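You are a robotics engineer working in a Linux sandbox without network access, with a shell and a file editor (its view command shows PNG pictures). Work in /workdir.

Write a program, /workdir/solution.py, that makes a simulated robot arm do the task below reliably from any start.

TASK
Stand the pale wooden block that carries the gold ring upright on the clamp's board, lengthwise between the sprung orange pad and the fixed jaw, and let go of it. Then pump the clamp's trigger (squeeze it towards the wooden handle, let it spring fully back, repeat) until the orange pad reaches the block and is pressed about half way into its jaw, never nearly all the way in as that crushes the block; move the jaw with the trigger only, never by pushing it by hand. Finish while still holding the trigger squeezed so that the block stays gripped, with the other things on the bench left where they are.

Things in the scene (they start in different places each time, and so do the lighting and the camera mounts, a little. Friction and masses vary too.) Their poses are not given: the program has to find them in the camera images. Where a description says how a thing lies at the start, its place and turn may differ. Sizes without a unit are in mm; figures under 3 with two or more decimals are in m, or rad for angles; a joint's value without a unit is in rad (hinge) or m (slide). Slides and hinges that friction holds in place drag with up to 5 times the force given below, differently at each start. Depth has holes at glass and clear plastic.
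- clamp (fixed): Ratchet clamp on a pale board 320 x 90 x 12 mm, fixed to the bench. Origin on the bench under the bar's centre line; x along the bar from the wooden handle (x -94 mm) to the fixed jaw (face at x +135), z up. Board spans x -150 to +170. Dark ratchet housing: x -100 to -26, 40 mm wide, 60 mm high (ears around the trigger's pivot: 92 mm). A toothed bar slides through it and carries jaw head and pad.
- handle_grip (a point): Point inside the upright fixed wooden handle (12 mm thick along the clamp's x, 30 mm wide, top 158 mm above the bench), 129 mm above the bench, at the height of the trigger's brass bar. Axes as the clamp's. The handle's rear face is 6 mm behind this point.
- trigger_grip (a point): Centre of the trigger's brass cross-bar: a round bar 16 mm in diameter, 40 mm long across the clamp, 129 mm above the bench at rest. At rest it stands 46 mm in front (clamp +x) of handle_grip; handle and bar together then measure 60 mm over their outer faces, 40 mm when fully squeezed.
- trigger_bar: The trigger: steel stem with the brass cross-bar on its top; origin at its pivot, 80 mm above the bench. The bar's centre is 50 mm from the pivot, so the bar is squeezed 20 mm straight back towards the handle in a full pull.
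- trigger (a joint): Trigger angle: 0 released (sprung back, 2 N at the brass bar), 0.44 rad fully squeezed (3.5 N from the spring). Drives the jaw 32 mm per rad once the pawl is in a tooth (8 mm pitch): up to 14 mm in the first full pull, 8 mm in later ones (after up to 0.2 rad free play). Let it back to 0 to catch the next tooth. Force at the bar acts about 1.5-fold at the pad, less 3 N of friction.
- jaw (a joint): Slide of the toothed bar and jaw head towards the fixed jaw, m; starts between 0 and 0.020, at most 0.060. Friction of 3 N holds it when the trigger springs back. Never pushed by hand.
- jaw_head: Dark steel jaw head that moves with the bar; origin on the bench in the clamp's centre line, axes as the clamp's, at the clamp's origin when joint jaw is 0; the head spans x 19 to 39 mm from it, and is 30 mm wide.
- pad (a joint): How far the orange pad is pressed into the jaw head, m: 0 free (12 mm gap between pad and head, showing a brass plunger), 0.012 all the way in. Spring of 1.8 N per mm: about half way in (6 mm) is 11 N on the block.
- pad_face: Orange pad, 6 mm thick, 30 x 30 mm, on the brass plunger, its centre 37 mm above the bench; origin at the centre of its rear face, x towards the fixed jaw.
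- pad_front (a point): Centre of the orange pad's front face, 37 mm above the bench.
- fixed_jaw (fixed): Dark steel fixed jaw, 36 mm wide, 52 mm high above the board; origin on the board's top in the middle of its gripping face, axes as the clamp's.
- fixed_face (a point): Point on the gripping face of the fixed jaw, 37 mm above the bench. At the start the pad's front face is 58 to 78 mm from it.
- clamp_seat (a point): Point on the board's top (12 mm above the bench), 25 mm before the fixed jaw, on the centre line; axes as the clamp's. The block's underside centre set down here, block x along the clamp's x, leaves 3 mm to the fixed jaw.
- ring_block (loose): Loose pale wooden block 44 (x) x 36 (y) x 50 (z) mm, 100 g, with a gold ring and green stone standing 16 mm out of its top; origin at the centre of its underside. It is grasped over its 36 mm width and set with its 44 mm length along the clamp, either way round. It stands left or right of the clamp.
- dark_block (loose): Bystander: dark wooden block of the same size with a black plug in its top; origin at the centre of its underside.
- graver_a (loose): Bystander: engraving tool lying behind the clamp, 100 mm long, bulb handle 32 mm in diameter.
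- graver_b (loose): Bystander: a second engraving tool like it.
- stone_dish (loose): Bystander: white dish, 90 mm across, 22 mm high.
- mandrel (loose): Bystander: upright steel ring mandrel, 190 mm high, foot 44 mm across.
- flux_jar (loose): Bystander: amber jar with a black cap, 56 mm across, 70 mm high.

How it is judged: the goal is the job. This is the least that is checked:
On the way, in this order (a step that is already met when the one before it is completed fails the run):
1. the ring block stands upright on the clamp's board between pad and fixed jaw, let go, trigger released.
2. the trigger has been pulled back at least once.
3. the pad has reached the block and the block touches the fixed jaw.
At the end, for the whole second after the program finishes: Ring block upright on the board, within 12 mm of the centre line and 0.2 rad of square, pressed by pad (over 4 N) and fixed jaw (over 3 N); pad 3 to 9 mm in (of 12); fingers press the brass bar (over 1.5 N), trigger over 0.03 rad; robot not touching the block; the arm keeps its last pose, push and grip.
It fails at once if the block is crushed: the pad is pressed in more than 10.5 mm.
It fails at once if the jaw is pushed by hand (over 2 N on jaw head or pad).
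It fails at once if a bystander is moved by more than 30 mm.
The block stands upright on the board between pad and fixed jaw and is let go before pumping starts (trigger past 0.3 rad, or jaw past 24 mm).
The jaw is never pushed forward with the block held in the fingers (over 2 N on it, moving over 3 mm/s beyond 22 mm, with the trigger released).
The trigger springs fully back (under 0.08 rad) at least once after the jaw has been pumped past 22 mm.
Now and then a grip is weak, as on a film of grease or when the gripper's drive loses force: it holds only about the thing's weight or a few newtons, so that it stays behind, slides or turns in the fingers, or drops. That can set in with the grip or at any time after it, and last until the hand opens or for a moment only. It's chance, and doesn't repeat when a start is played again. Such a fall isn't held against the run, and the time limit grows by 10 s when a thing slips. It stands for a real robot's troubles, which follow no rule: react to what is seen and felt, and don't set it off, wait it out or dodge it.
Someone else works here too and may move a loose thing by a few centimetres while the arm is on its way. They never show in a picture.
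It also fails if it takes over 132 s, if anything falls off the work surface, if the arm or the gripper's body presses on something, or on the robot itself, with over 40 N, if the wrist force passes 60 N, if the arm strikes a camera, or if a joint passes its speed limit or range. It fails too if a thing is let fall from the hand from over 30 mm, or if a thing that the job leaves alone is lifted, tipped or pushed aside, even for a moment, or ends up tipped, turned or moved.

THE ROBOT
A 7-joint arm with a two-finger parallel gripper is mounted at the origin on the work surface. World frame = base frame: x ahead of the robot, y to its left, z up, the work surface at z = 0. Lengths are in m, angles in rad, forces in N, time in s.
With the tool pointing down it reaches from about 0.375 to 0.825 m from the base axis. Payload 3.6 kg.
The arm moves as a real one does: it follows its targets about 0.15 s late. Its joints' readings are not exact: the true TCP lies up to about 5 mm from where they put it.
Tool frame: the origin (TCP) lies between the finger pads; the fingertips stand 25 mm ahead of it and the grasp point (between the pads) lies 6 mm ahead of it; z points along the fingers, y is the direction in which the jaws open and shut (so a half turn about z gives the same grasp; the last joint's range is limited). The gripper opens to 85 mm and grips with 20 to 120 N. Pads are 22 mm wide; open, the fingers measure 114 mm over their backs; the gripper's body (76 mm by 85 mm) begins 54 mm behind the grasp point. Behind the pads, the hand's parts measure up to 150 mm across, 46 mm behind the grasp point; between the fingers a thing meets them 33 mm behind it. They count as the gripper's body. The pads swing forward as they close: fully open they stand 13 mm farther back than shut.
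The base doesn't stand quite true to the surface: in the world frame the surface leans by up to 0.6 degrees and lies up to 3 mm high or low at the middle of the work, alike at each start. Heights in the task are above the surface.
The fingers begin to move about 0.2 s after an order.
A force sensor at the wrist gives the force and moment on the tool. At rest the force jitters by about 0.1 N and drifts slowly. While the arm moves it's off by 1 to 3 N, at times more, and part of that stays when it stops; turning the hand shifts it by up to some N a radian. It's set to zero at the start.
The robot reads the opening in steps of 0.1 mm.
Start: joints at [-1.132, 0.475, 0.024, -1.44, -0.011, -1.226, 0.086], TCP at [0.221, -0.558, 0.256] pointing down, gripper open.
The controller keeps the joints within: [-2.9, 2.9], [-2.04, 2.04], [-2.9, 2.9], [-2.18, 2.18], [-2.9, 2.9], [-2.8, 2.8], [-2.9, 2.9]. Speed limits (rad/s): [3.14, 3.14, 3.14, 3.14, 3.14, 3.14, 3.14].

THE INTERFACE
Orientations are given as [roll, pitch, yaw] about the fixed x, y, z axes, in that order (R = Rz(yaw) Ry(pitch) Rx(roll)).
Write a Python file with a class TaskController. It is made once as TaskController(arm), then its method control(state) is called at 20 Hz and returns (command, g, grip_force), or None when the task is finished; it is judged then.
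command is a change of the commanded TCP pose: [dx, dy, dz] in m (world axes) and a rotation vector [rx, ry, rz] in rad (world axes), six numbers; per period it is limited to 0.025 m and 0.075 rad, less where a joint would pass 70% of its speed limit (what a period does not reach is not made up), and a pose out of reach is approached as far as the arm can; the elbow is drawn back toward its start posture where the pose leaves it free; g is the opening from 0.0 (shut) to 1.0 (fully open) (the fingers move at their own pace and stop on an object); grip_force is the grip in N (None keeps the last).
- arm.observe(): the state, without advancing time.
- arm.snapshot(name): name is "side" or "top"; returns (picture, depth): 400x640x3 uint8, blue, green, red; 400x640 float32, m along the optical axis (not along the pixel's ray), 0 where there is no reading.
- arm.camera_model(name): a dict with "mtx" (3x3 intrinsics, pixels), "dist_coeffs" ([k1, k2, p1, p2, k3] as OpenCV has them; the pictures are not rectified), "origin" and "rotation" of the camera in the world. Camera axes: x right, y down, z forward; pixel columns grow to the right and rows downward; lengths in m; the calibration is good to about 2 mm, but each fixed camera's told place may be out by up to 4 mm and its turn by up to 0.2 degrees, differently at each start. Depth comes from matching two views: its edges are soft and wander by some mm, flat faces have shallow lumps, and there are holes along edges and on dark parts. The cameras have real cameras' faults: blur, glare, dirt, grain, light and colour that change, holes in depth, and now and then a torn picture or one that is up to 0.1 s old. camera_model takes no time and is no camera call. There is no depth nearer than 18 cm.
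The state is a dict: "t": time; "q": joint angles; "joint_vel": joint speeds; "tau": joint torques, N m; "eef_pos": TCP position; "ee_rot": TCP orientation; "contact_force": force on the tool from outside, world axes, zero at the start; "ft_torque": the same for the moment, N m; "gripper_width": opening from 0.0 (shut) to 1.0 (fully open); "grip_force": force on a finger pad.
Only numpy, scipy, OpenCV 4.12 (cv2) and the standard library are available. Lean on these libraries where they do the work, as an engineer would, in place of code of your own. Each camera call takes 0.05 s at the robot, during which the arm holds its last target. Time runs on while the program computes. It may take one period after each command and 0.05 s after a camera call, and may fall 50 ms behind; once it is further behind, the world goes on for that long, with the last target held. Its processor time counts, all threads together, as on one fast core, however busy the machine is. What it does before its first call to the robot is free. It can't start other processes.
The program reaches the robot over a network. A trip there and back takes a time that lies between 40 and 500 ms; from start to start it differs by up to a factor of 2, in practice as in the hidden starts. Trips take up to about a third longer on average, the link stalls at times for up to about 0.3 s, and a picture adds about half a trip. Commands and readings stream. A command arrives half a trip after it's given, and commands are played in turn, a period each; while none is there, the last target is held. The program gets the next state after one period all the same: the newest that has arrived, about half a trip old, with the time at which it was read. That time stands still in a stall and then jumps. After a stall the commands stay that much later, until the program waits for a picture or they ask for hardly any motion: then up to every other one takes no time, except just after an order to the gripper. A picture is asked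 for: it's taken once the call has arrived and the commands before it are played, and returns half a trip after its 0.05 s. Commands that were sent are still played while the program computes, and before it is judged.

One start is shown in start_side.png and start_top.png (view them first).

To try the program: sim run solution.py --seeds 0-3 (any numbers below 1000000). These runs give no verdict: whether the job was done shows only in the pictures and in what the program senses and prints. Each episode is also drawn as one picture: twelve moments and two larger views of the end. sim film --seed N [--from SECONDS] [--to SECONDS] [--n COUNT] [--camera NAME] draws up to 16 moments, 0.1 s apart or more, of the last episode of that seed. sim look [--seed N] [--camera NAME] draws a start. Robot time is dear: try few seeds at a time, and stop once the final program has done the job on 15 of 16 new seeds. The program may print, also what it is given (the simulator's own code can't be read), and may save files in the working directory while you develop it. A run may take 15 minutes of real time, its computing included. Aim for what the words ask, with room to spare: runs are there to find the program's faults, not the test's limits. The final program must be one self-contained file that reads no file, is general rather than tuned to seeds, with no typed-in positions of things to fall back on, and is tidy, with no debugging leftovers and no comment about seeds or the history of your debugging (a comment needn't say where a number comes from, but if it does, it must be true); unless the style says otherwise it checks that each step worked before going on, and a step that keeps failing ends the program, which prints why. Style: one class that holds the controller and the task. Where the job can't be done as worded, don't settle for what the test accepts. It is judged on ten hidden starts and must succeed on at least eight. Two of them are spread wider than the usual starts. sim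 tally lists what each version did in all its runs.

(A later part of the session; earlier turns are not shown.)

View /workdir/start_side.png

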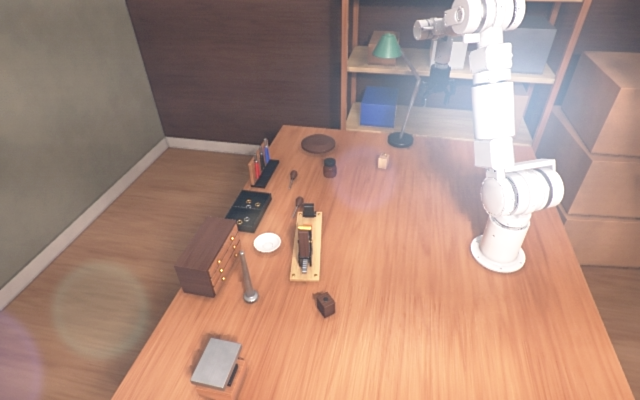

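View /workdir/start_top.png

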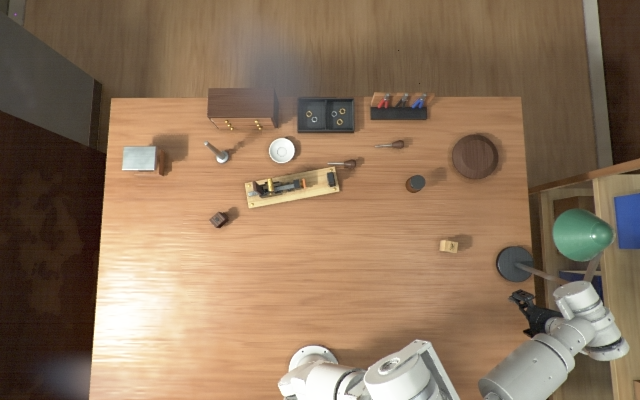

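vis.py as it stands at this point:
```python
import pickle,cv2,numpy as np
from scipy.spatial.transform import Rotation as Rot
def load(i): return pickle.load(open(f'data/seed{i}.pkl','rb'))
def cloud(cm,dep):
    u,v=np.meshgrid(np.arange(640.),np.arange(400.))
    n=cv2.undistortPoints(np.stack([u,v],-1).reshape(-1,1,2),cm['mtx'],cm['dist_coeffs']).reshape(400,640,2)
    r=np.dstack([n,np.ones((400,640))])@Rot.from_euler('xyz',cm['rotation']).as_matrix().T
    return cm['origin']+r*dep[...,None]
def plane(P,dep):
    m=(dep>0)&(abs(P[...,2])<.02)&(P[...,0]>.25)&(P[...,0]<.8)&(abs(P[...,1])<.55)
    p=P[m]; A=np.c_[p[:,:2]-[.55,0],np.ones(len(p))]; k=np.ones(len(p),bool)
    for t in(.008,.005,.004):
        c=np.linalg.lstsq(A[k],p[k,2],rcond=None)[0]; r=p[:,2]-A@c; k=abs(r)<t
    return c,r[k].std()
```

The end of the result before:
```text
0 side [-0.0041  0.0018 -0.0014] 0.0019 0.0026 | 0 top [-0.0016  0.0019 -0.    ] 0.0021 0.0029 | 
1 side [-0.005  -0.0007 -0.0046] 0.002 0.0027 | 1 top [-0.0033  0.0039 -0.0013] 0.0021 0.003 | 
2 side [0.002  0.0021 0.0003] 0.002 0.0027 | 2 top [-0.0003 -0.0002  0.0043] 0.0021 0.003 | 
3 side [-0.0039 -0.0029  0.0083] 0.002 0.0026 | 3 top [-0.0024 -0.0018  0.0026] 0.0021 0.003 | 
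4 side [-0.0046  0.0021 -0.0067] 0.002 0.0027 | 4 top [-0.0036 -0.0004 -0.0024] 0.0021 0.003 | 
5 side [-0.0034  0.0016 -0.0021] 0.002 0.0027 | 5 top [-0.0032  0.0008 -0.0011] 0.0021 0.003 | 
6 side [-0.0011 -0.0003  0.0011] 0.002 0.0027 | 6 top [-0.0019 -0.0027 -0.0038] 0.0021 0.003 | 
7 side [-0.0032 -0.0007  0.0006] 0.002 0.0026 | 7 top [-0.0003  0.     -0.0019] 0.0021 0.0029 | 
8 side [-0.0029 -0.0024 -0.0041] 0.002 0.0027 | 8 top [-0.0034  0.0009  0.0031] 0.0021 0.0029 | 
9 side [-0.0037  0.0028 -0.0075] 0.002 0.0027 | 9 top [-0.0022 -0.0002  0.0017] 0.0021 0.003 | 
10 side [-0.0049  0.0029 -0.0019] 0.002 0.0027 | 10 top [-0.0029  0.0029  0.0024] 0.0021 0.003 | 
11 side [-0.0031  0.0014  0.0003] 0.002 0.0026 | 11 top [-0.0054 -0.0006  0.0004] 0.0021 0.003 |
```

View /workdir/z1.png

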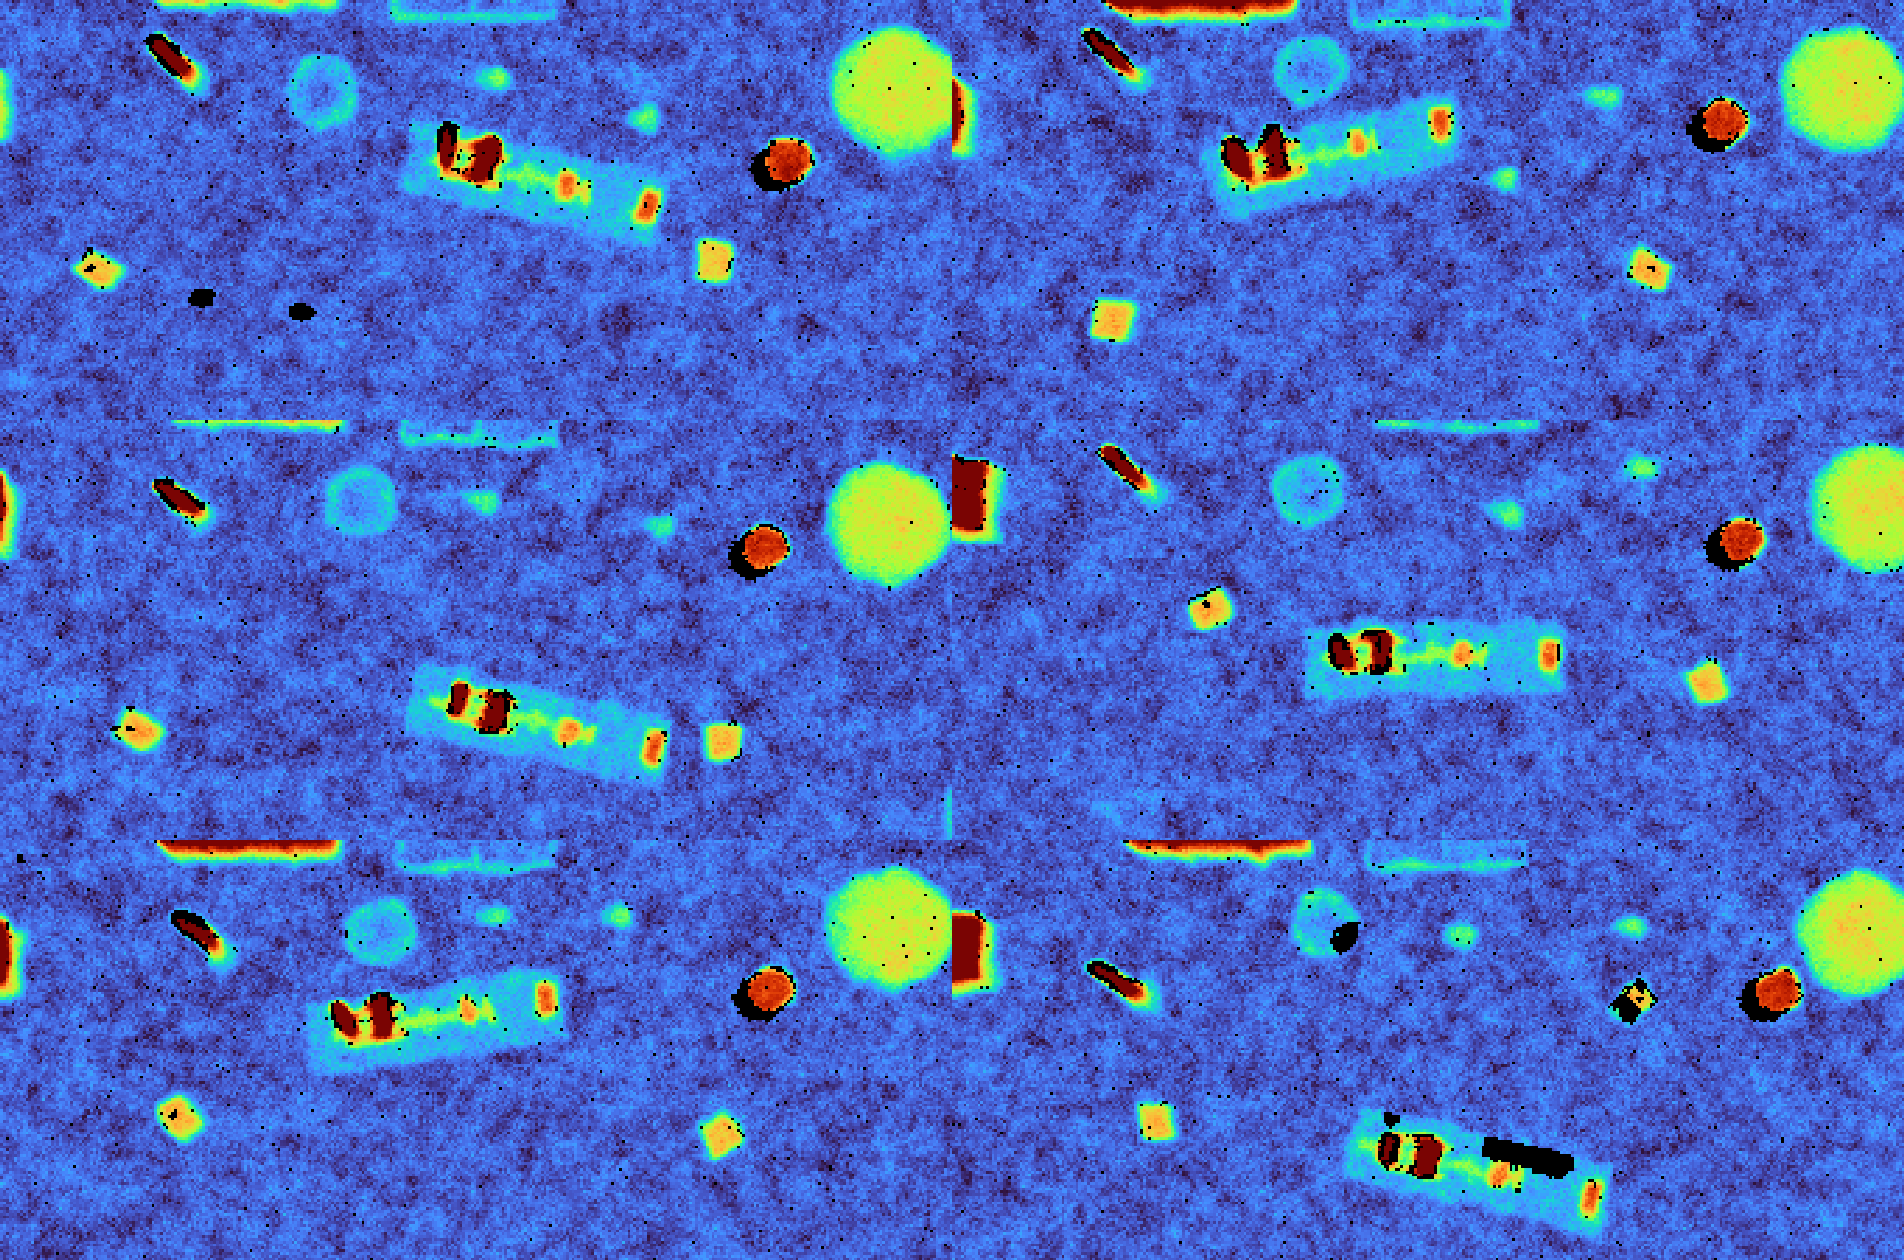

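```bash
cd /workdir; cat > p1.py <<'E'
from vis import *
from scipy.optimize import least_squares
import time
def boxes(j):
    return np.array([[-150,170,45,-50,12],[-100,-26,20,-50,60],[-100,-88,15,0,158],[-56,-40,20,121,137],[-70,-46,20,0,92],[-130+j,19+j,8,30,44],[19+j,39+j,15,14,60],[51+j,57+j,15,22,52],[135,155,18,0,64]])/1000
def loc(P,p):
    c,s=np.cos(p[2]),np.sin(p[2]);x=P[:,0]-p[0];y=P[:,1]-p[1]
    return np.c_[c*x+s*y,-s*x+c*y,P[:,2]]
def sdf(L,B):
    x,y,z=L.T[:,:,None]
    d=np.stack([np.maximum(B[:,0]-x,x-B[:,1]),abs(y)-B[:,2],np.maximum(B[:,3]-z,z-B[:,4])])
    return np.minimum((np.sqrt((np.maximum(d,0)**2).sum(0))+np.minimum(d.max(0),0)).min(1),L[:,2])
def pts(d,n,k=3):
    D=np.stack([x[1] for x in d[n][:k]]);dep=D.sum(0)/np.maximum((D>0).sum(0),1)
    P=cloud(d['cm'][n],dep);c,s=plane(P,dep);P[...,2]-=(P[...,:2]-[.55,0])@c[:2]+c[2]
    m=(dep>0)&(P[...,0]>.2)&(P[...,0]<.95)&(abs(P[...,1])<.65)&(P[...,2]>-.02)&(P[...,2]<.22)
    return P[m],d[n][0][0][m]
def coarse(P):
    g=.005;H=np.full((150,260),-1.);np.maximum.at(H,(((P[:,0]-.2)/g).astype(int),((P[:,1]+.65)/g).astype(int)),P[:,2])
    best=(-1e9,)
    X,Y=np.meshgrid(np.arange(-40,41)*g,np.arange(-40,41)*g,indexing='ij');G=np.c_[X.ravel(),Y.ravel(),X.ravel()*0]
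    B=boxes(10)
    for a in np.arange(72)*np.pi/36:
        L=loc(G,(0,0,a));T=(((L[:,:1]>B[:,0])&(L[:,:1]<B[:,1])&(abs(L[:,1:2])<B[:,2]))*B[:,4]).max(1).reshape(81,81)
        M=((abs(L[:,0]-.01)<.18)&(abs(L[:,1])<.065)).reshape(81,81)
        S=sum(cv2.filter2D((np.sign(H-t)*(H>-1)).astype('f4'),-1,(np.sign(T-t)*M).astype('f4'),borderType=0) for t in(.006,.035))
        i=np.unravel_index(S.argmax(),S.shape)
        if S[i]>best[0]:best=(S[i]/M.sum()/2*1e0 if 0 else S[i],.2+(i[0]+.5)*g,-.65+(i[1]+.5)*g,a)
    return best
if __name__=='__main__':
  al={'top':[],'side':[]}
  for i in range(12):
    d=load(i);P,_=pts(d,'top');t=time.time();b=coarse(P);p=[*b[1:],.01];print(i,np.round(b,3),round(time.time()-t,2))
    for n in('top','side'):
        P,C=pts(d,n);L=loc(P,p);m=(abs(L[:,0]-.01)<.18)&(abs(L[:,1])<.06);Q=P[m];t=time.time()
        r=least_squares(lambda p:sdf(loc(Q,p),boxes(p[3]*1e3)),p,loss='cauchy',f_scale=.003,x_scale=[1,1,8,1],xtol=1e-4,ftol=1e-4)
        print('   ',n,r.x.round(4),len(Q),np.median(abs(r.fun)).round(4),round(time.time()-t,2));al[n].append((loc(Q,r.x),C[m]))
  im=np.full((1500,1600,3),255,'u1')
  for k,n in enumerate(al):
    L=np.vstack([a[0] for a in al[n]]);m=abs(L[:,1])<.022
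    for x,y,z in L[m]: cv2.circle(im,(int(700+x*4000),int(700+k*740-z*4000)),1,(0,0,0),-1)
    for b in boxes(10): cv2.rectangle(im,(int(700+b[0]*4000),int(700+k*740-max(0,b[3])*4000)),(int(700+b[1]*4000),int(700+k*740-b[4]*4000)),(0,0,255))
  cv2.imwrite('z1.png',im)
E
python3 p1.py
```

View /workdir/z1.png

```text
0 [ 3.102e+03  6.120e-01 -1.030e-01  4.451e+00] 0.54
    top [ 0.6122 -0.1007  4.468   0.0163] 3594 0.0019 0.07
    side [ 0.6057 -0.0993  4.4768  0.016 ] 2193 0.0023 0.03
1 [3.040e+03 6.480e-01 9.800e-02 4.974e+00] 0.5
    top [0.6456 0.0981 4.9421 0.0096] 3371 0.0019 0.04
    side [0.6459 0.0953 4.9577 0.0147] 2763 0.0024 0.04
2 [ 3.238e+03  4.680e-01 -1.080e-01  4.538e+00] 0.49
    top [ 0.4661 -0.1101  4.5069  0.0106] 3610 0.0017 0.04
    side [ 0.4672 -0.1044  4.5065  0.0102] 2075 0.0022 0.02
3 [ 3.124e+03  5.220e-01 -1.200e-02  4.800e+00] 0.49
    top [ 0.5211 -0.0104  4.7532  0.0152] 3529 0.0019 0.05
    side [ 5.1990e-01 -3.0000e-03  4.7596e+00  1.3600e-02] 2357 0.002 0.03
4 [3.134e+03 5.680e-01 7.300e-02 4.538e+00] 0.48
    top [0.5667 0.0734 4.5104 0.0131] 3437 0.0019 0.04
    side [0.5708 0.0708 4.5184 0.0112] 2932 0.0019 0.02
5 [3.196e+03 4.730e-01 1.420e-01 4.625e+00] 0.5
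    top [0.4734 0.1408 4.608  0.0069] 3638 0.0018 0.04
    side [0.4733 0.1377 4.6231 0.0054] 3171 0.0018 0.02
6 [3.192e+03 5.080e-01 6.800e-02 4.625e+00] 0.49
    top [0.5082 0.0687 4.6549 0.0056] 3598 0.0018 0.05
    side [0.51   0.0705 4.6485 0.0099] 2844 0.0018 0.04
7 [3.052e+03 5.780e-01 1.320e-01 4.538e+00] 0.5
    top [ 5.7750e-01  1.2950e-01  4.5693e+00 -1.0000e-03] 3506 0.0018 0.05
    side [ 5.8100e-01  1.3160e-01  4.5771e+00 -3.1000e-03] 3125 0.0018 0.06
8 [3.250e+03 5.620e-01 6.200e-02 4.887e+00] 0.55
    top [0.5629 0.0645 4.8609 0.0126] 3603 0.0019 0.05
    side [0.5611 0.0544 4.8489 0.8428] 2714 0.0019 0.05
9 [3.128e+03 6.220e-01 2.200e-02 4.887e+00] 0.43
    top [0.6215 0.0241 4.8395 0.0167] 3424 0.002 0.05
    side [0.6185 0.025  4.8611 0.0186] 2378 0.0017 0.03
10 [3.338e+03 5.680e-01 2.700e-02 4.538e+00] 0.54
    top [0.5677 0.0266 4.5324 0.0055] 3481 0.0018 0.04
    side [5.656e-01 3.010e-02 4.552e+00 4.100e-03] 2556 0.0018 0.04
11 [ 3.218e+03  4.280e-01 -6.800e-02  4.451e+00] 0.49
    top [ 4.2830e-01 -6.7800e-02  4.4694e+00  3.6000e-03] 3611 0.0018 0.05
    side [ 4.3640e-01 -7.0300e-02  4.4832e+00  3.8000e-03] 2366 0.0017 0.03
```

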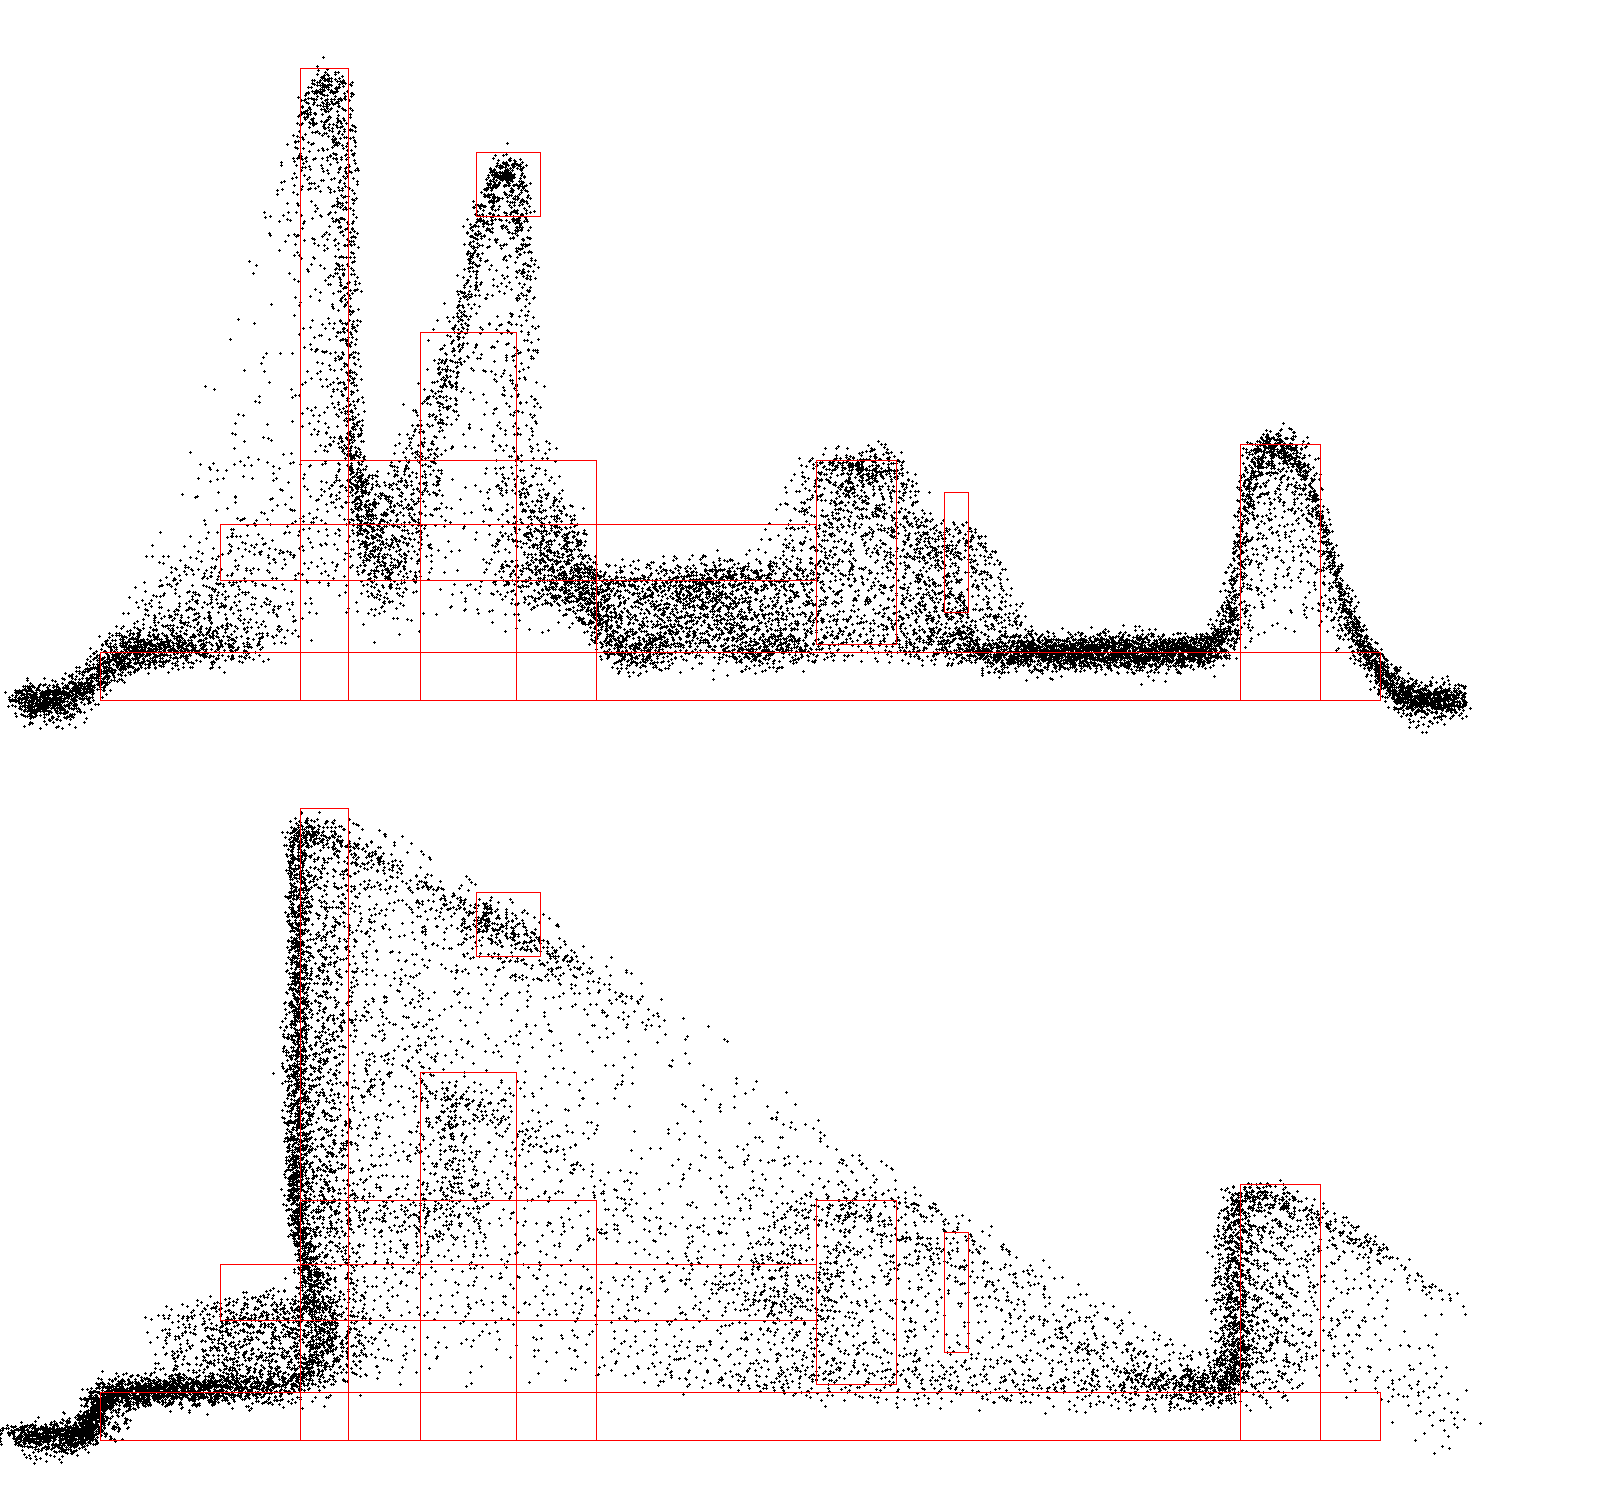

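```bash
cd /workdir; cat > head.py <<'E'
"""Stand the ring block in the ratchet clamp and pump the trigger until the pad is half way in.

The cameras find the clamp and the block by fitting box models to the depth pictures. The fingers then
feel the fixed jaw to tie the clamp to the arm's own coordinates, centre the block by gripping it both
ways, and set it down. While pumping, the arm stands still so that the wrist sensor reads the force on
the trigger, from which the pad's travel follows.

Lengths are in m. A pose is (x, y, yaw); heights are above the bench. Steps that take time are
generators that yield once per control period.
"""
from collections import deque
from types import SimpleNamespace

import cv2
import numpy as np
from scipy.optimize import least_squares
from scipy.spatial.transform import Rotation

PERIOD = 0.05

# Hand
FULL_OPENING = 0.085
FINGERTIP = 0.025          # fingertips ahead of the TCP, fingers shut
FINGER_WIDTH = 0.022

# Block and clamp
BLOCK_LENGTH, BLOCK_WIDTH, BLOCK_HEIGHT = 0.044, 0.036, 0.050
BOARD_TOP = 0.012
FIXED_FACE_X, FIXED_JAW_X, FIXED_JAW_TOP, FIXED_JAW_WIDTH = 0.135, 0.145, 0.064, 0.036

# Map of the bench
MAP_CORNER, MAP_CELL, MAP_SHAPE = np.array([0.2, -0.65]), 0.005, (150, 260)


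class TaskController:
E
cat > percep.py <<'E'
    # ------------------------------------------------------------------ geometry

    @staticmethod
    def to_local(pose, points):
        """World x, y of the points in the frame of a pose."""
        c, s = np.cos(pose[2]), np.sin(pose[2])
        return (np.asarray(points)[..., :2] - pose[:2]) @ np.array([[c, -s], [s, c]])

    @staticmethod
    def to_world(pose, x, y=0.0):
        c, s = np.cos(pose[2]), np.sin(pose[2])
        return pose[:2] + np.array([c * x - s * y, s * x + c * y])

    @staticmethod
    def wrap(angle, period=np.pi):
        return (angle + period / 2) % period - period / 2

    @staticmethod
    def clamp_boxes(jaw):
        """The clamp as boxes about its centre line: x from, x to, half width, z from, z to."""
        fixed = [[-150, 170, 45, 0, 12],      # board
                 [-100, -26, 20, 12, 48],     # housing
                 [-70, -44, 20, 12, 92],      # ears
                 [-100, -88, 15, 12, 158],    # handle
                 [-55, -41, 20, 122, 136],    # brass bar
                 [135, 155, 18, 12, 64]]      # fixed jaw
        sliding = [[-140, 19, 8, 16, 31],     # toothed bar
                   [19, 39, 15, 14, 60],      # head
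                   [51, 57, 15, 22, 52]]      # pad
        return np.vstack([np.array(fixed) / 1000, np.array(sliding) / 1000 + [jaw, jaw, 0, 0, 0]])

    def bench_under(self, xy):
        """Height of what a loose thing stands on at xy: the board or the bare bench."""
        x, y = self.to_local(self.seen_clamp, xy)
        return BOARD_TOP if -0.15 < x < 0.17 and abs(y) < 0.045 else 0.0

    # ------------------------------------------------------------------ seeing

    def camera_rays(self, name):
        """A camera's origin and, per pixel, the world step for each metre of depth."""
        model = self.arm.camera_model(name)
        pixels = np.stack(np.meshgrid(np.arange(640.0), np.arange(400.0)), -1)
        flat = cv2.undistortPoints(pixels.reshape(-1, 1, 2), model["mtx"], model["dist_coeffs"])
        rays = np.dstack([flat.reshape(400, 640, 2), np.ones((400, 640))])
        turn = Rotation.from_euler("xyz", model["rotation"]).as_matrix()
        return SimpleNamespace(origin=np.array(model["origin"], float), rays=rays @ turn.T)

    def take_view(self, name, count=1):
        """Average a few pictures. Depth that is missing, or blurred with the arm, is not valid."""
        pictures, depths = map(np.array, zip(*(self.arm.snapshot(name) for _ in range(count))))
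        camera = self.cameras[name]
        depth = depths.sum(0) / np.maximum((depths > 0).sum(0), 1)
        points = camera.origin + camera.rays * depth[..., None]
        arm = (depth > 0) & (points[..., 2] > 0.2)
        hidden = cv2.dilate(arm.astype(np.uint8), np.ones((9, 9), np.uint8)) > 0
        return SimpleNamespace(camera=camera, grey=pictures.mean((0, 3)), depth=depth, points=points,
                               hidden=hidden, valid=(depth > 0) & ~hidden)

    def level(self, view):
        """Shear the view's camera so that the bench is z = 0; returns the bench plane as it was seen."""
        points = view.points[view.valid][::3]
        points = points[(abs(points[:, 2]) < 0.025) & (abs(points[:, 0] - 0.525) < 0.275) & (abs(points[:, 1]) < 0.55)]
        terms = np.c_[points[:, :2], np.ones(len(points))]
        keep = np.ones(len(points), bool)
        for band in (0.008, 0.005, 0.004, 0.004):
            plane = np.linalg.lstsq(terms[keep], points[keep, 2], rcond=None)[0]
            keep = abs(terms @ plane - points[:, 2]) < band
        camera = view.camera
        camera.origin[2] -= plane @ [*camera.origin[:2], 1]
        camera.rays[..., 2] -= camera.rays[..., :2] @ plane[:2]
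        view.points[..., 2] -= view.points[..., :2] @ plane[:2] + plane[2]
        return plane

    @staticmethod
    def height_map(view):
        """Height per cell of the bench, NaN where nothing was seen."""
        points = view.points[view.valid]
        cells = np.floor((points[:, :2] - MAP_CORNER) / MAP_CELL).astype(int)
        inside = ((cells >= 0) & (cells < MAP_SHAPE)).all(1)
        heights = np.full(MAP_SHAPE, np.nan)
        np.fmax.at(heights, tuple(cells[inside].T), points[inside, 2])
        return heights

    @staticmethod
    def window(view, corners):
        """The part of a view that shows the given world points, with its rays at twice the resolution."""
        coarse = view.camera.rays[::4, ::4]
        coarse = coarse / np.linalg.norm(coarse, axis=2, keepdims=True)
        nearest = (coarse.reshape(-1, 3) @ (np.array(corners) - view.camera.origin).T).argmax(0)
        rows, cols = 4 * np.array(np.unravel_index(nearest, coarse.shape[:2]))
        crop = np.s_[max(rows.min() - 4, 0):rows.max() + 5, max(cols.min() - 4, 0):cols.max() + 5]
        rays = cv2.resize(view.camera.rays[crop], None, fx=2, fy=2).astype(np.float32)
        return SimpleNamespace(origin=view.camera.origin, rays=rays, bench=-view.camera.origin[2] / rays[..., 2],
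                               **{key: getattr(view, key)[crop] for key in ("depth", "valid", "grey", "hidden")})

    def cast(self, window, pose, boxes, behind):
        """Depth of boxes at a pose, in front of the depth picture `behind`."""
        ox, oy = self.to_local(pose, window.origin).astype(np.float32)
        oz = np.float32(window.origin[2])
        flat = self.to_local(np.array([0, 0, pose[2]]), window.rays).astype(np.float32) + 1e-9
        ix, iy, iz = 1 / flat[..., 0], 1 / flat[..., 1], 1 / window.rays[..., 2]
        for x0, x1, half, z0, z1 in np.float32(boxes):
            xa, xb, ya, yb = (x0 - ox) * ix, (x1 - ox) * ix, (-half - oy) * iy, (half - oy) * iy
            enter = np.maximum(np.maximum(np.minimum(xa, xb), np.minimum(ya, yb)), (z1 - oz) * iz)
            leave = np.minimum(np.minimum(np.maximum(xa, xb), np.maximum(ya, yb)), (z0 - oz) * iz)
            behind = np.where((enter < leave) & (enter < behind), enter, behind)
        return behind

    @staticmethod
    def misfit(window, depth):
        """Rendered depth, blurred as the camera blurs it, less the measured depth."""
        soft = cv2.resize(cv2.GaussianBlur(depth, None, 2.2), window.depth.shape[::-1], interpolation=cv2.INTER_AREA)
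        return (soft - window.depth)[window.valid]

    @staticmethod
    def fit(residuals, start, steps):
        """Robust least squares, differenced over steps that are large enough to cross pixels."""
        steps = np.array(steps)

        def jacobian(x):
            return np.stack([(residuals(x + d) - residuals(x - d)) / (2 * d.sum()) for d in np.diag(steps)], 1)

        return least_squares(residuals, start, jacobian, loss="soft_l1", f_scale=0.005, x_scale=steps,
                             ftol=2e-3, max_nfev=8)

    def search_clamp(self, heights):
        """Rough pose of the clamp: its outline at two heights, matched against the height map."""
        reach = np.arange(-40, 41) * MAP_CELL
        grid = np.stack(np.meshgrid(reach, reach, indexing="ij"), -1)
        x0, x1, half, _, top = self.clamp_boxes(0.01).T
        layers = {level: np.nan_to_num(np.sign(heights - level)).astype(np.float32) for level in (0.006, 0.035)}
        best, pose = 0.0, None
        for yaw in np.linspace(-np.pi, np.pi, 60, endpoint=False):
            x, y = np.split(self.to_local(np.array([0, 0, yaw]), grid), 2, -1)
            model = (((x > x0) & (x < x1) & (abs(y) < half)) * top).max(-1)
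            mask = ((abs(x - 0.01) < 0.18) & (abs(y) < 0.065))[..., 0]
            score = sum(cv2.filter2D(layer, -1, np.float32(np.sign(model - level) * mask), borderType=cv2.BORDER_CONSTANT)
                        for level, layer in layers.items()) / (2 * mask.sum())
            if score.max() > best:
                best = score.max()
                cell = np.array(np.unravel_index(score.argmax(), MAP_SHAPE))
                pose = np.array([*(MAP_CORNER + (cell + 0.5) * MAP_CELL), yaw])
        return pose if best > 0.6 else None

    def fit_clamp(self, view, start):
        """Refine (x, y, yaw, jaw) in one view."""
        window = self.window(view, [[*self.to_world(start, x, y), z] for y in (-0.05, 0.05)
                                    for x, z in ((-0.155, 0), (0.175, 0), (0.155, 0.06), (-0.1, 0.16))])
        return self.fit(lambda p: self.misfit(window, self.cast(window, p, self.clamp_boxes(p[3]), window.bench)),
                        start, [0.0015, 0.0015, 0.015, 0.002]).x

    def block_candidates(self, view):
        """Places that look like a block from above; holes count a little, as glare leaves them on pale wood."""
        heights = self.height_map(view)
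        evidence = np.where(np.isnan(heights), 0.3, np.where((heights > 0.024) & (heights < 0.07), 1.0, -1.0))
        x, y = np.moveaxis(self.to_local(self.seen_clamp, self.cell_centres), -1, 0)
        evidence[(abs(y) < 0.025) & ((abs(x + 0.04) < 0.1 + self.jaw) | (abs(x - FIXED_JAW_X) < 0.013))] = -0.5
        radius = np.hypot(*np.mgrid[-9:10, -9:10]) * MAP_CELL
        core, rim = radius < 0.018, (radius > 0.033) & (radius < 0.045)
        score = cv2.filter2D(evidence, -1, core / core.sum() - rim / rim.sum()) / 2
        places = []
        while score.max() > 0.5 and len(places) < 5:
            row, col = np.unravel_index(score.argmax(), MAP_SHAPE)
            places.append(self.cell_centres[row, col])
            cv2.circle(score, (int(col), int(row)), 9, 0, -1)
        return places

    def fit_block(self, views, xy):
        """Fit a block near xy: its pose and size, the share of the misfit it explains, and its brightness."""
        base = self.bench_under(xy)
        corners = [[*(xy + [dx, dy]), z] for dx in (-0.035, 0.035) for dy in (-0.035, 0.035) for z in (0, 0.06)]
        windows = [self.window(view, corners) for view in views]
        scenes = [self.cast(w, self.seen_clamp, self.clamp_boxes(self.jaw), w.bench) for w in windows]

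        def render(pose, size):
            box = [[-size[0] / 2, size[0] / 2, size[1] / 2, base, base + size[2]]]
            return [self.cast(w, pose, box, scene) for w, scene in zip(windows, scenes)]

        def misfits(depths):
            return np.concatenate([self.misfit(w, depth) for w, depth in zip(windows, depths)])

        def best_fit(size, xy):
            starts = [np.array([*xy, yaw]) for yaw in np.linspace(0, np.pi, 8, endpoint=False)]
            start = min(starts, key=lambda pose: abs(misfits(render(pose, size))).sum())
            return self.fit(lambda pose: misfits(render(pose, size)), start, [0.0015, 0.0015, 0.08])

        if sum(w.valid.sum() for w in windows) < 100:
            return None
        upright = (BLOCK_LENGTH, BLOCK_WIDTH, BLOCK_HEIGHT)
        centre = best_fit(upright, xy).x[:2]
        fits = {size: best_fit(size, centre) for size in
                (upright, (BLOCK_HEIGHT, BLOCK_WIDTH, BLOCK_LENGTH), (BLOCK_HEIGHT, BLOCK_LENGTH, BLOCK_WIDTH))}
        size = min(fits, key=lambda key: fits[key].cost)
        pose = fits[size].x
        depths = render(pose, size)
        masks = [(scene - depth)[::2, ::2] > 0.015 for scene, depth in zip(scenes, depths)]
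        near = np.concatenate([(cv2.dilate(np.uint8(m), np.ones((5, 5))) > 0)[w.valid] for m, w in zip(masks, windows)])
        left, before = (abs(misfits(d))[near].sum() for d in (depths, scenes))
        shown = [(w.grey[m & ~w.hidden], w.grey[~m & ~w.hidden]) for m, w in zip(masks, windows)]
        ratios = [np.median(block) / np.median(around) for block, around in shown if min(block.size, around.size) > 30]
        if near.sum() < 80 or not ratios:
            return None
        return SimpleNamespace(pose=pose, size=size, upright=size == upright, base=base,
                               explained=1 - left / before, brightness=np.mean(ratios))

    def find_blocks(self, views):
        """The blocks on the bench, palest first."""
        blocks = [self.fit_block(views, xy) for xy in self.block_candidates(views[0])]
        return sorted((b for b in blocks if b and b.explained > 0.0), key=lambda b: -b.brightness)
E
cat > t1.py <<'E'
from vis import *
import time
exec(open('head.py').read()+open('percep.py').read())
class Arm:
    def __init__(s,d): s.d=d;s.k={'top':0,'side':0}
    def camera_model(s,n): return s.d['cm'][n]
    def snapshot(s,n): s.k[n]+=1; return s.d[n][s.k[n]%3]
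ims=[]
for i in range(12):
    c=TaskController();c.arm=Arm(load(i));c.cameras={n:c.camera_rays(n) for n in('top','side')}
    c.cell_centres=MAP_CORNER+(np.stack(np.indices(MAP_SHAPE),-1)+.5)*MAP_CELL
    t=time.process_time();V=[c.take_view('top',1),c.take_view('side',1)];[c.level(v) for v in V];t1=time.process_time()
    p=c.search_clamp(c.height_map(V[0]));t2=time.process_time()
    f=[c.fit_clamp(v,np.r_[p,.01]) for v in V];t3=time.process_time()
    c.seen_clamp=f[0][:3];c.jaw=f[0][3];dd=f[0][:2]-f[1][:2];V[1].camera.origin[:2]+=dd
    B=c.find_blocks(V);t4=time.process_time()
    print(i,f[0].round(4),(f[1]-f[0]).round(4),np.diff([t,t1,t2,t3,t4]).round(2))
    for b in B:
        o=[c.fit_block([v],b.pose[:2]) for v in V]
        print('    ',b.pose.round(3),c.to_local(c.seen_clamp,b.pose).round(3),b.upright,round(b.explained,2),round(b.brightness,2),[x and ((x.pose-b.pose).round(3),x.upright,round(float(x.explained),2),round(float(x.brightness),2)) for x in o])
E
python3 t1.py
```

```text
0 [ 0.6122 -0.1    -1.8221  0.0164] [-0.0074  0.0028  0.0299  0.0042] [0.08 0.44 0.22 0.5 ]
     [0.729 0.596 0.008] [-0.704 -0.06 ] True 0.36 1.26 [(array([-0.000e+00,  1.000e-03,  2.012e+00]), True, 0.27, 1.31), (array([-0.003, -0.   ,  1.487]), True, 0.38, 1.16)]
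     [0.505 0.405 0.974] [-0.462 -0.229] True 0.84 1.26 [(array([0.   , 0.004, 0.009]), True, 0.82, 1.26), (array([-0.   , -0.001, -0.006]), True, 0.89, 1.28)]
     [0.748 0.307 0.756] [-0.428  0.03 ] True 0.14 0.85 [(array([0.007, 0.012, 0.094]), False, 0.36, 0.86), (array([ 1.000e-03, -1.900e-02,  1.307e+00]), False, 0.37, 0.73)]
     [ 0.512 -0.32  -0.187] [ 0.238 -0.042] True 0.84 0.66 [(array([-1.000e-03,  0.000e+00,  3.118e+00]), True, 0.85, 0.72), (array([ 2.000e-03, -2.000e-03,  3.103e+00]), True, 0.87, 0.59)]
     [ 0.631 -0.417 -0.01 ] [0.302 0.097] True 0.56 0.6 [(array([-0.001,  0.004, -0.103]), True, 0.63, 0.65), (array([ 0.013, -0.04 ,  2.502]), True, 0.58, 0.48)]
1 [ 0.6447  0.098  -1.3426  0.0114] [ 0.0025 -0.0067 -0.0054  0.0018] [0.05 0.32 0.12 0.31]
     [0.902 0.076 3.024] [0.079 0.246] True 0.29 2.29 [(array([ 0.018, -0.003, -1.436]), False, -0.09, 1.04), (array([-3.00e-03,  1.60e-02, -3.18e+00]), True, 0.2, 1.27)]
     [ 0.494 -0.292  1.131] [ 0.346 -0.235] True 0.83 1.41 [(array([ 0.001,  0.001, -0.01 ]), True, 0.86, 1.34), (array([-0.001, -0.004,  0.039]), True, 0.86, 1.46)]
     [ 0.447  0.353 -0.175] [-0.293 -0.135] True 0.88 0.62 [(array([0.001, 0.002, 0.042]), True, 0.87, 0.76), (array([-0.   , -0.001, -0.002]), True, 0.92, 0.52)]
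     [ 0.675 -0.396  1.237] [ 0.488 -0.082] True 0.56 0.56 [(array([ 0.004,  0.002, -0.098]), True, 0.62, 0.63), (array([ 0.006, -0.041, -0.844]), True, 0.58, 0.43)]
2 [ 0.4658 -0.1082 -1.774   0.0139] [0.0014 0.0059 0.0037 0.0034] [0.05 0.33 0.12 0.35]
     [0.45  0.363 0.957] [-0.458 -0.111] True 0.86 1.3 [(array([-0.002, -0.002,  0.11 ]), True, 0.87, 1.32), (array([ 0.001,  0.   , -0.022]), True, 0.9, 1.25)]
     [0.715 0.302 2.055] [-0.452  0.161] True 0.25 1.02 [(array([ 0.005,  0.013, -1.248]), True, 0.35, 1.04), (array([ 0.002, -0.011, -0.023]), True, 0.46, 0.97)]
     [ 0.905  0.331 -0.013] [-0.518  0.342] True 0.37 0.8 [(array([0.   , 0.   , 1.584]), True, 0.22, 1.01), (array([-0.006, -0.006, -0.007]), True, 0.4, 0.79)]
     [ 0.446 -0.338  0.051] [0.229 0.027] True 0.78 0.69 [(array([-0.002, -0.001,  0.057]), True, 0.84, 0.77), (array([ 0.002, -0.003,  1.482]), False, 0.78, 0.59)]
     [ 0.685 -0.395  0.393] [0.237 0.273] True 0.57 0.64 [(array([-0.002,  0.001,  0.643]), True, 0.62, 0.63), (array([ 0.02 , -0.069, -0.872]), True, 0.44, 0.63)]
3 [ 0.5206 -0.01   -1.5285  0.0149] [-0.0016  0.0095  0.0143 -0.0073] [0.04 0.33 0.13 0.42]
     [0.732 0.599 2.12 ] [-0.599  0.237] True 0.43 1.5 [(array([-0.021, -0.005, -0.157]), True, 0.28, 1.74), (array([-0.006, -0.006, -2.063]), True, 0.39, 1.31)]
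     [0.574 0.253 1.999] [-0.261  0.064] True 0.83 1.36 [(array([-0.003, -0.   ,  0.009]), True, 0.87, 1.31), (array([ 0.001, -0.001, -0.033]), True, 0.89, 1.41)]
     [0.731 0.343 0.756] [-0.344  0.226] True 0.14 0.96 [(array([0.003, 0.012, 0.183]), False, 0.33, 0.95), (array([ 0.   , -0.019,  1.339]), False, 0.41, 0.9)]
     [ 0.494 -0.346  0.448] [ 0.335 -0.041] True 0.86 0.74 [(array([ 0.001, -0.   ,  0.025]), True, 0.86, 0.81), (array([-0.003,  0.   ,  0.248]), True, 0.89, 0.63)]
     [ 0.67  -0.395 -0.007] [0.391 0.133] True 0.6 0.66 [(array([0.   , 0.   , 0.007]), True, 0.61, 0.66), (array([ 0.005, -0.027,  1.281]), True, 0.6, 0.53)]
4 [ 0.5663  0.0722 -1.7736  0.0145] [0.0039 0.0001 0.0077 0.0005] [0.05 0.35 0.18 0.43]
     [0.727 0.585 0.057] [-0.534  0.054] True 0.33 1.37 [(array([-0.005,  0.006,  1.913]), True, 0.26, 1.56), (array([-0.006,  0.001, -0.059]), True, 0.32, 1.14)]
     [ 0.457 -0.211  2.436] [ 0.299 -0.05 ] True 0.86 1.26 [(array([-0.001,  0.001, -0.006]), True, 0.85, 1.26), (array([ 0.001, -0.002, -0.079]), True, 0.88, 1.24)]
     [0.731 0.305 1.095] [-0.261  0.115] False 0.31 1.05 [(array([ 0.01 ,  0.019, -0.23 ]), False, 0.33, 0.99), (array([ 0.005, -0.01 ,  0.962]), True, 0.5, 1.01)]
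     [ 0.458  0.33  -0.044] [-0.231 -0.158] True 0.83 0.7 [(array([ 0.003, -0.001, -0.002]), True, 0.89, 0.8), (array([-0.001, -0.002,  0.127]), False, 0.87, 0.61)]
     [ 0.646 -0.387 -0.005] [0.434 0.17 ] True 0.57 0.64 [(array([0.001, 0.002, 0.061]), True, 0.65, 0.64), (array([ 2.000e-03, -2.700e-02,  2.572e+00]), True, 0.64, 0.54)]
5 [ 0.4737  0.1397 -1.6761  0.0067] [-0.0015 -0.0001  0.0071  0.0016] [0.04 0.34 0.12 0.41]
     [0.487 0.379 1.156] [-0.239 -0.012] True 0.89 1.14 [(array([ 0.   ,  0.   , -0.011]), True, 0.89, 1.15), (array([ 0.   , -0.   ,  0.009]), True, 0.89, 1.13)]
     [ 0.667 -0.423 -0.208] [0.539 0.251] True 0.57 0.73 [(array([-0.   ,  0.003,  0.132]), True, 0.64, 0.79), (array([ 0.054, -0.088, -0.179]), False, 0.5, 0.93)]
     [ 0.437 -0.255  0.463] [0.397 0.005] True 0.79 0.63 [(array([-0.003,  0.   , -0.037]), True, 0.83, 0.68), (array([ 0.003, -0.   ,  1.577]), True, 0.87, 0.54)]
     [ 0.334 -0.667 -0.714] [ 0.817 -0.054] False 0.43 0.51 [(array([ 0.004, -0.03 ,  1.42 ]), True, 0.56, 0.92), (array([0.016, 0.002, 1.39 ]), False, 0.56, 0.3)]
6 [ 0.5084  0.0687 -1.6349  0.0063] [ 0.0012  0.0041 -0.01    0.0021] [0.06 0.33 0.13 0.63]
     [0.52  0.473 0.815] [-0.404 -0.015] True 0.86 1.37 [(array([-0.002,  0.003, -0.044]), True, 0.89, 1.24), (array([ 0.001, -0.001,  0.032]), True, 0.91, 1.55)]
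     [0.71  0.338 2.08 ] [-0.281  0.184] False 0.19 0.74 [(array([ 0.002,  0.025, -1.084]), True, 0.39, 0.81), (array([ 0.001, -0.007, -0.045]), False, 0.37, 0.75)]
     [ 0.468 -0.338  0.345] [ 0.408 -0.014] True 0.8 0.65 [(array([ 0.   , -0.   ,  0.085]), True, 0.86, 0.8), (array([-0.002, -0.002,  1.022]), False, 0.85, 0.49)]
     [ 0.709 -0.375  1.198] [0.43  0.229] True 0.55 0.48 [(array([0.   , 0.002, 1.598]), True, 0.63, 0.57), (array([ 0.004, -0.039,  0.061]), True, 0.6, 0.24)]
7 [ 5.7760e-01  1.2910e-01 -1.7156e+00  4.0000e-04] [0.0026 0.006  0.008  0.0001] [0.05 0.41 0.18 0.5 ]
     [ 0.58  -0.428  0.003] [0.551 0.083] True 0.81 1.6 [(array([-0.002,  0.001,  0.005]), True, 0.86, 1.55), (array([ 2.000e-03, -1.000e-03,  1.423e+00]), True, 0.87, 1.64)]
     [0.491 0.373 0.365] [-0.229 -0.12 ] True 0.86 0.74 [(array([0.002, 0.003, 0.034]), True, 0.86, 0.81), (array([-0.   , -0.002,  0.012]), True, 0.91, 0.7)]
     [ 0.671 -0.385  0.397] [0.495 0.167] True 0.59 0.62 [(array([0.001, 0.001, 0.389]), True, 0.62, 0.62), (array([ 2.000e-03, -2.800e-02,  2.352e+00]), True, 0.62, 0.54)]
8 [ 0.5622  0.0635 -1.4303  0.0158] [-0.0021 -0.0078  0.0043 -0.0066] [0.05 0.35 0.11 0.38]
     [0.448 0.27  2.449] [-0.22  -0.085] True 0.87 1.26 [(array([ 0.001, -0.   , -0.023]), True, 0.88, 1.24), (array([-0.001,  0.001,  0.241]), True, 0.86, 1.28)]
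     [0.691 0.328 2.03 ] [-0.244  0.164] True 0.2 0.84 [(array([ 0.002,  0.014, -1.041]), True, 0.39, 0.82), (array([ 0.003, -0.016, -0.04 ]), False, 0.41, 0.86)]
     [ 0.467 -0.344 -0.066] [ 0.39  -0.151] True 0.84 0.73 [(array([-0.   ,  0.001,  0.045]), True, 0.81, 0.75), (array([ 0.   , -0.001, -0.102]), True, 0.87, 0.71)]
     [ 0.639 -0.427  1.417] [0.496 0.007] True 0.58 0.66 [(array([ 0.   ,  0.   , -1.417]), True, 0.62, 0.63), (array([ 0.009, -0.047, -0.634]), True, 0.57, 0.58)]
     [ 0.337 -0.665  2.409] [ 0.69  -0.325] False 0.36 0.62 [(array([ 0.005, -0.033, -0.427]), False, 0.53, 0.86), (array([-0.002, -0.004, -0.401]), False, 0.27, 0.5)]
9 [ 0.6203  0.0244 -1.4376  0.0191] [-0.0013  0.0028  0.0092  0.0053] [0.05 0.39 0.15 0.53]
     [0.507 0.326 0.568] [-0.314 -0.072] True 0.87 1.12 [(array([-0.   , -0.   ,  0.071]), True, 0.85, 1.05), (array([-0.   ,  0.   , -0.043]), True, 0.89, 1.2)]
     [0.73  0.603 0.182] [-0.559  0.185] True 0.41 1.05 [(array([-0.032,  0.003,  1.782]), True, 0.3, 1.0), (array([-0.013, -0.003, -0.167]), True, 0.38, 1.12)]
     [0.717 0.285 0.829] [-0.245  0.13 ] True 0.13 0.87 [(array([ 0.008,  0.013, -0.04 ]), True, 0.36, 0.91), (array([ 0.003, -0.014,  1.162]), True, 0.36, 0.75)]
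     [ 0.644 -0.399  1.156] [ 0.422 -0.032] True 0.55 0.68 [(array([ 0.001,  0.003, -0.079]), True, 0.63, 0.71), (array([ 0.008, -0.038,  1.493]), True, 0.58, 0.6)]
     [ 0.469 -0.323  0.512] [ 0.325 -0.196] True 0.83 0.67 [(array([ 0.001, -0.001, -0.119]), True, 0.79, 0.75), (array([-0.   , -0.   ,  0.081]), True, 0.87, 0.6)]
10 [ 0.5676  0.0265 -1.7538  0.0065] [-0.0015  0.0069  0.0014  0.0007] [0.05 0.38 0.16 0.36]
     [ 0.474 -0.31   0.105] [ 0.348 -0.031] True 0.78 1.36 [(array([-0.   ,  0.   ,  0.098]), True, 0.79, 1.28), (array([-1.000e-03, -5.000e-03,  1.239e+00]), False, 0.81, 1.47)]
     [0.727 0.59  0.063] [-0.583  0.055] True 0.33 1.3 [(array([-7.000e-03, -1.000e-03,  1.923e+00]), True, 0.27, 1.42), (array([ 0.   , -0.   , -0.063]), True, 0.33, 1.13)]
     [0.685 0.605 0.155] [-0.59  0.01] True 0.49 1.18 [(array([ 0.002, -0.007,  1.942]), True, 0.31, 1.2), (array([ 0.005, -0.006, -0.267]), True, 0.42, 1.04)]
     [0.523 0.388 0.703] [-0.347 -0.11 ] True 0.88 0.73 [(array([ 0.   , -0.   ,  0.081]), True, 0.85, 0.8), (array([ 0.   ,  0.   , -0.021]), True, 0.91, 0.68)]
     [ 0.656 -0.439  0.364] [0.442 0.171] True 0.54 0.63 [(array([-0.002,  0.005,  0.421]), True, 0.62, 0.58), (array([ 0.047, -0.081,  0.462]), True, 0.51, 0.7)]
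11 [ 0.4285 -0.0669 -1.8131  0.006 ] [0.0077 0.0002 0.0039 0.0012] [0.04 0.35 0.13 0.36]
     [0.719 0.589 0.   ] [-0.706  0.125] True 0.32 1.13 [(array([0.   , 0.   , 1.963]), True, 0.28, 1.04), (array([0., 0., 0.]), True, 0.32, 1.4)]
     [ 0.629 -0.269  2.273] [0.148 0.244] True 0.82 1.13 [(array([0.001, 0.001, 0.059]), True, 0.8, 1.06), (array([ 0.   , -0.003,  0.075]), True, 0.86, 1.21)]
     [0.486 0.314 0.026] [-0.383 -0.035] True 0.86 0.78 [(array([ 0.  , -0.  ,  0.04]), True, 0.83, 0.89), (array([-0.   , -0.   , -0.026]), True, 0.88, 0.67)]
     [ 0.639 -0.449 -0.   ] [0.32  0.296] True 0.57 0.77 [(array([0.002, 0.002, 0.   ]), True, 0.64, 0.86), (array([ 0.012, -0.046,  2.627]), True, 0.5, 0.63)]
```

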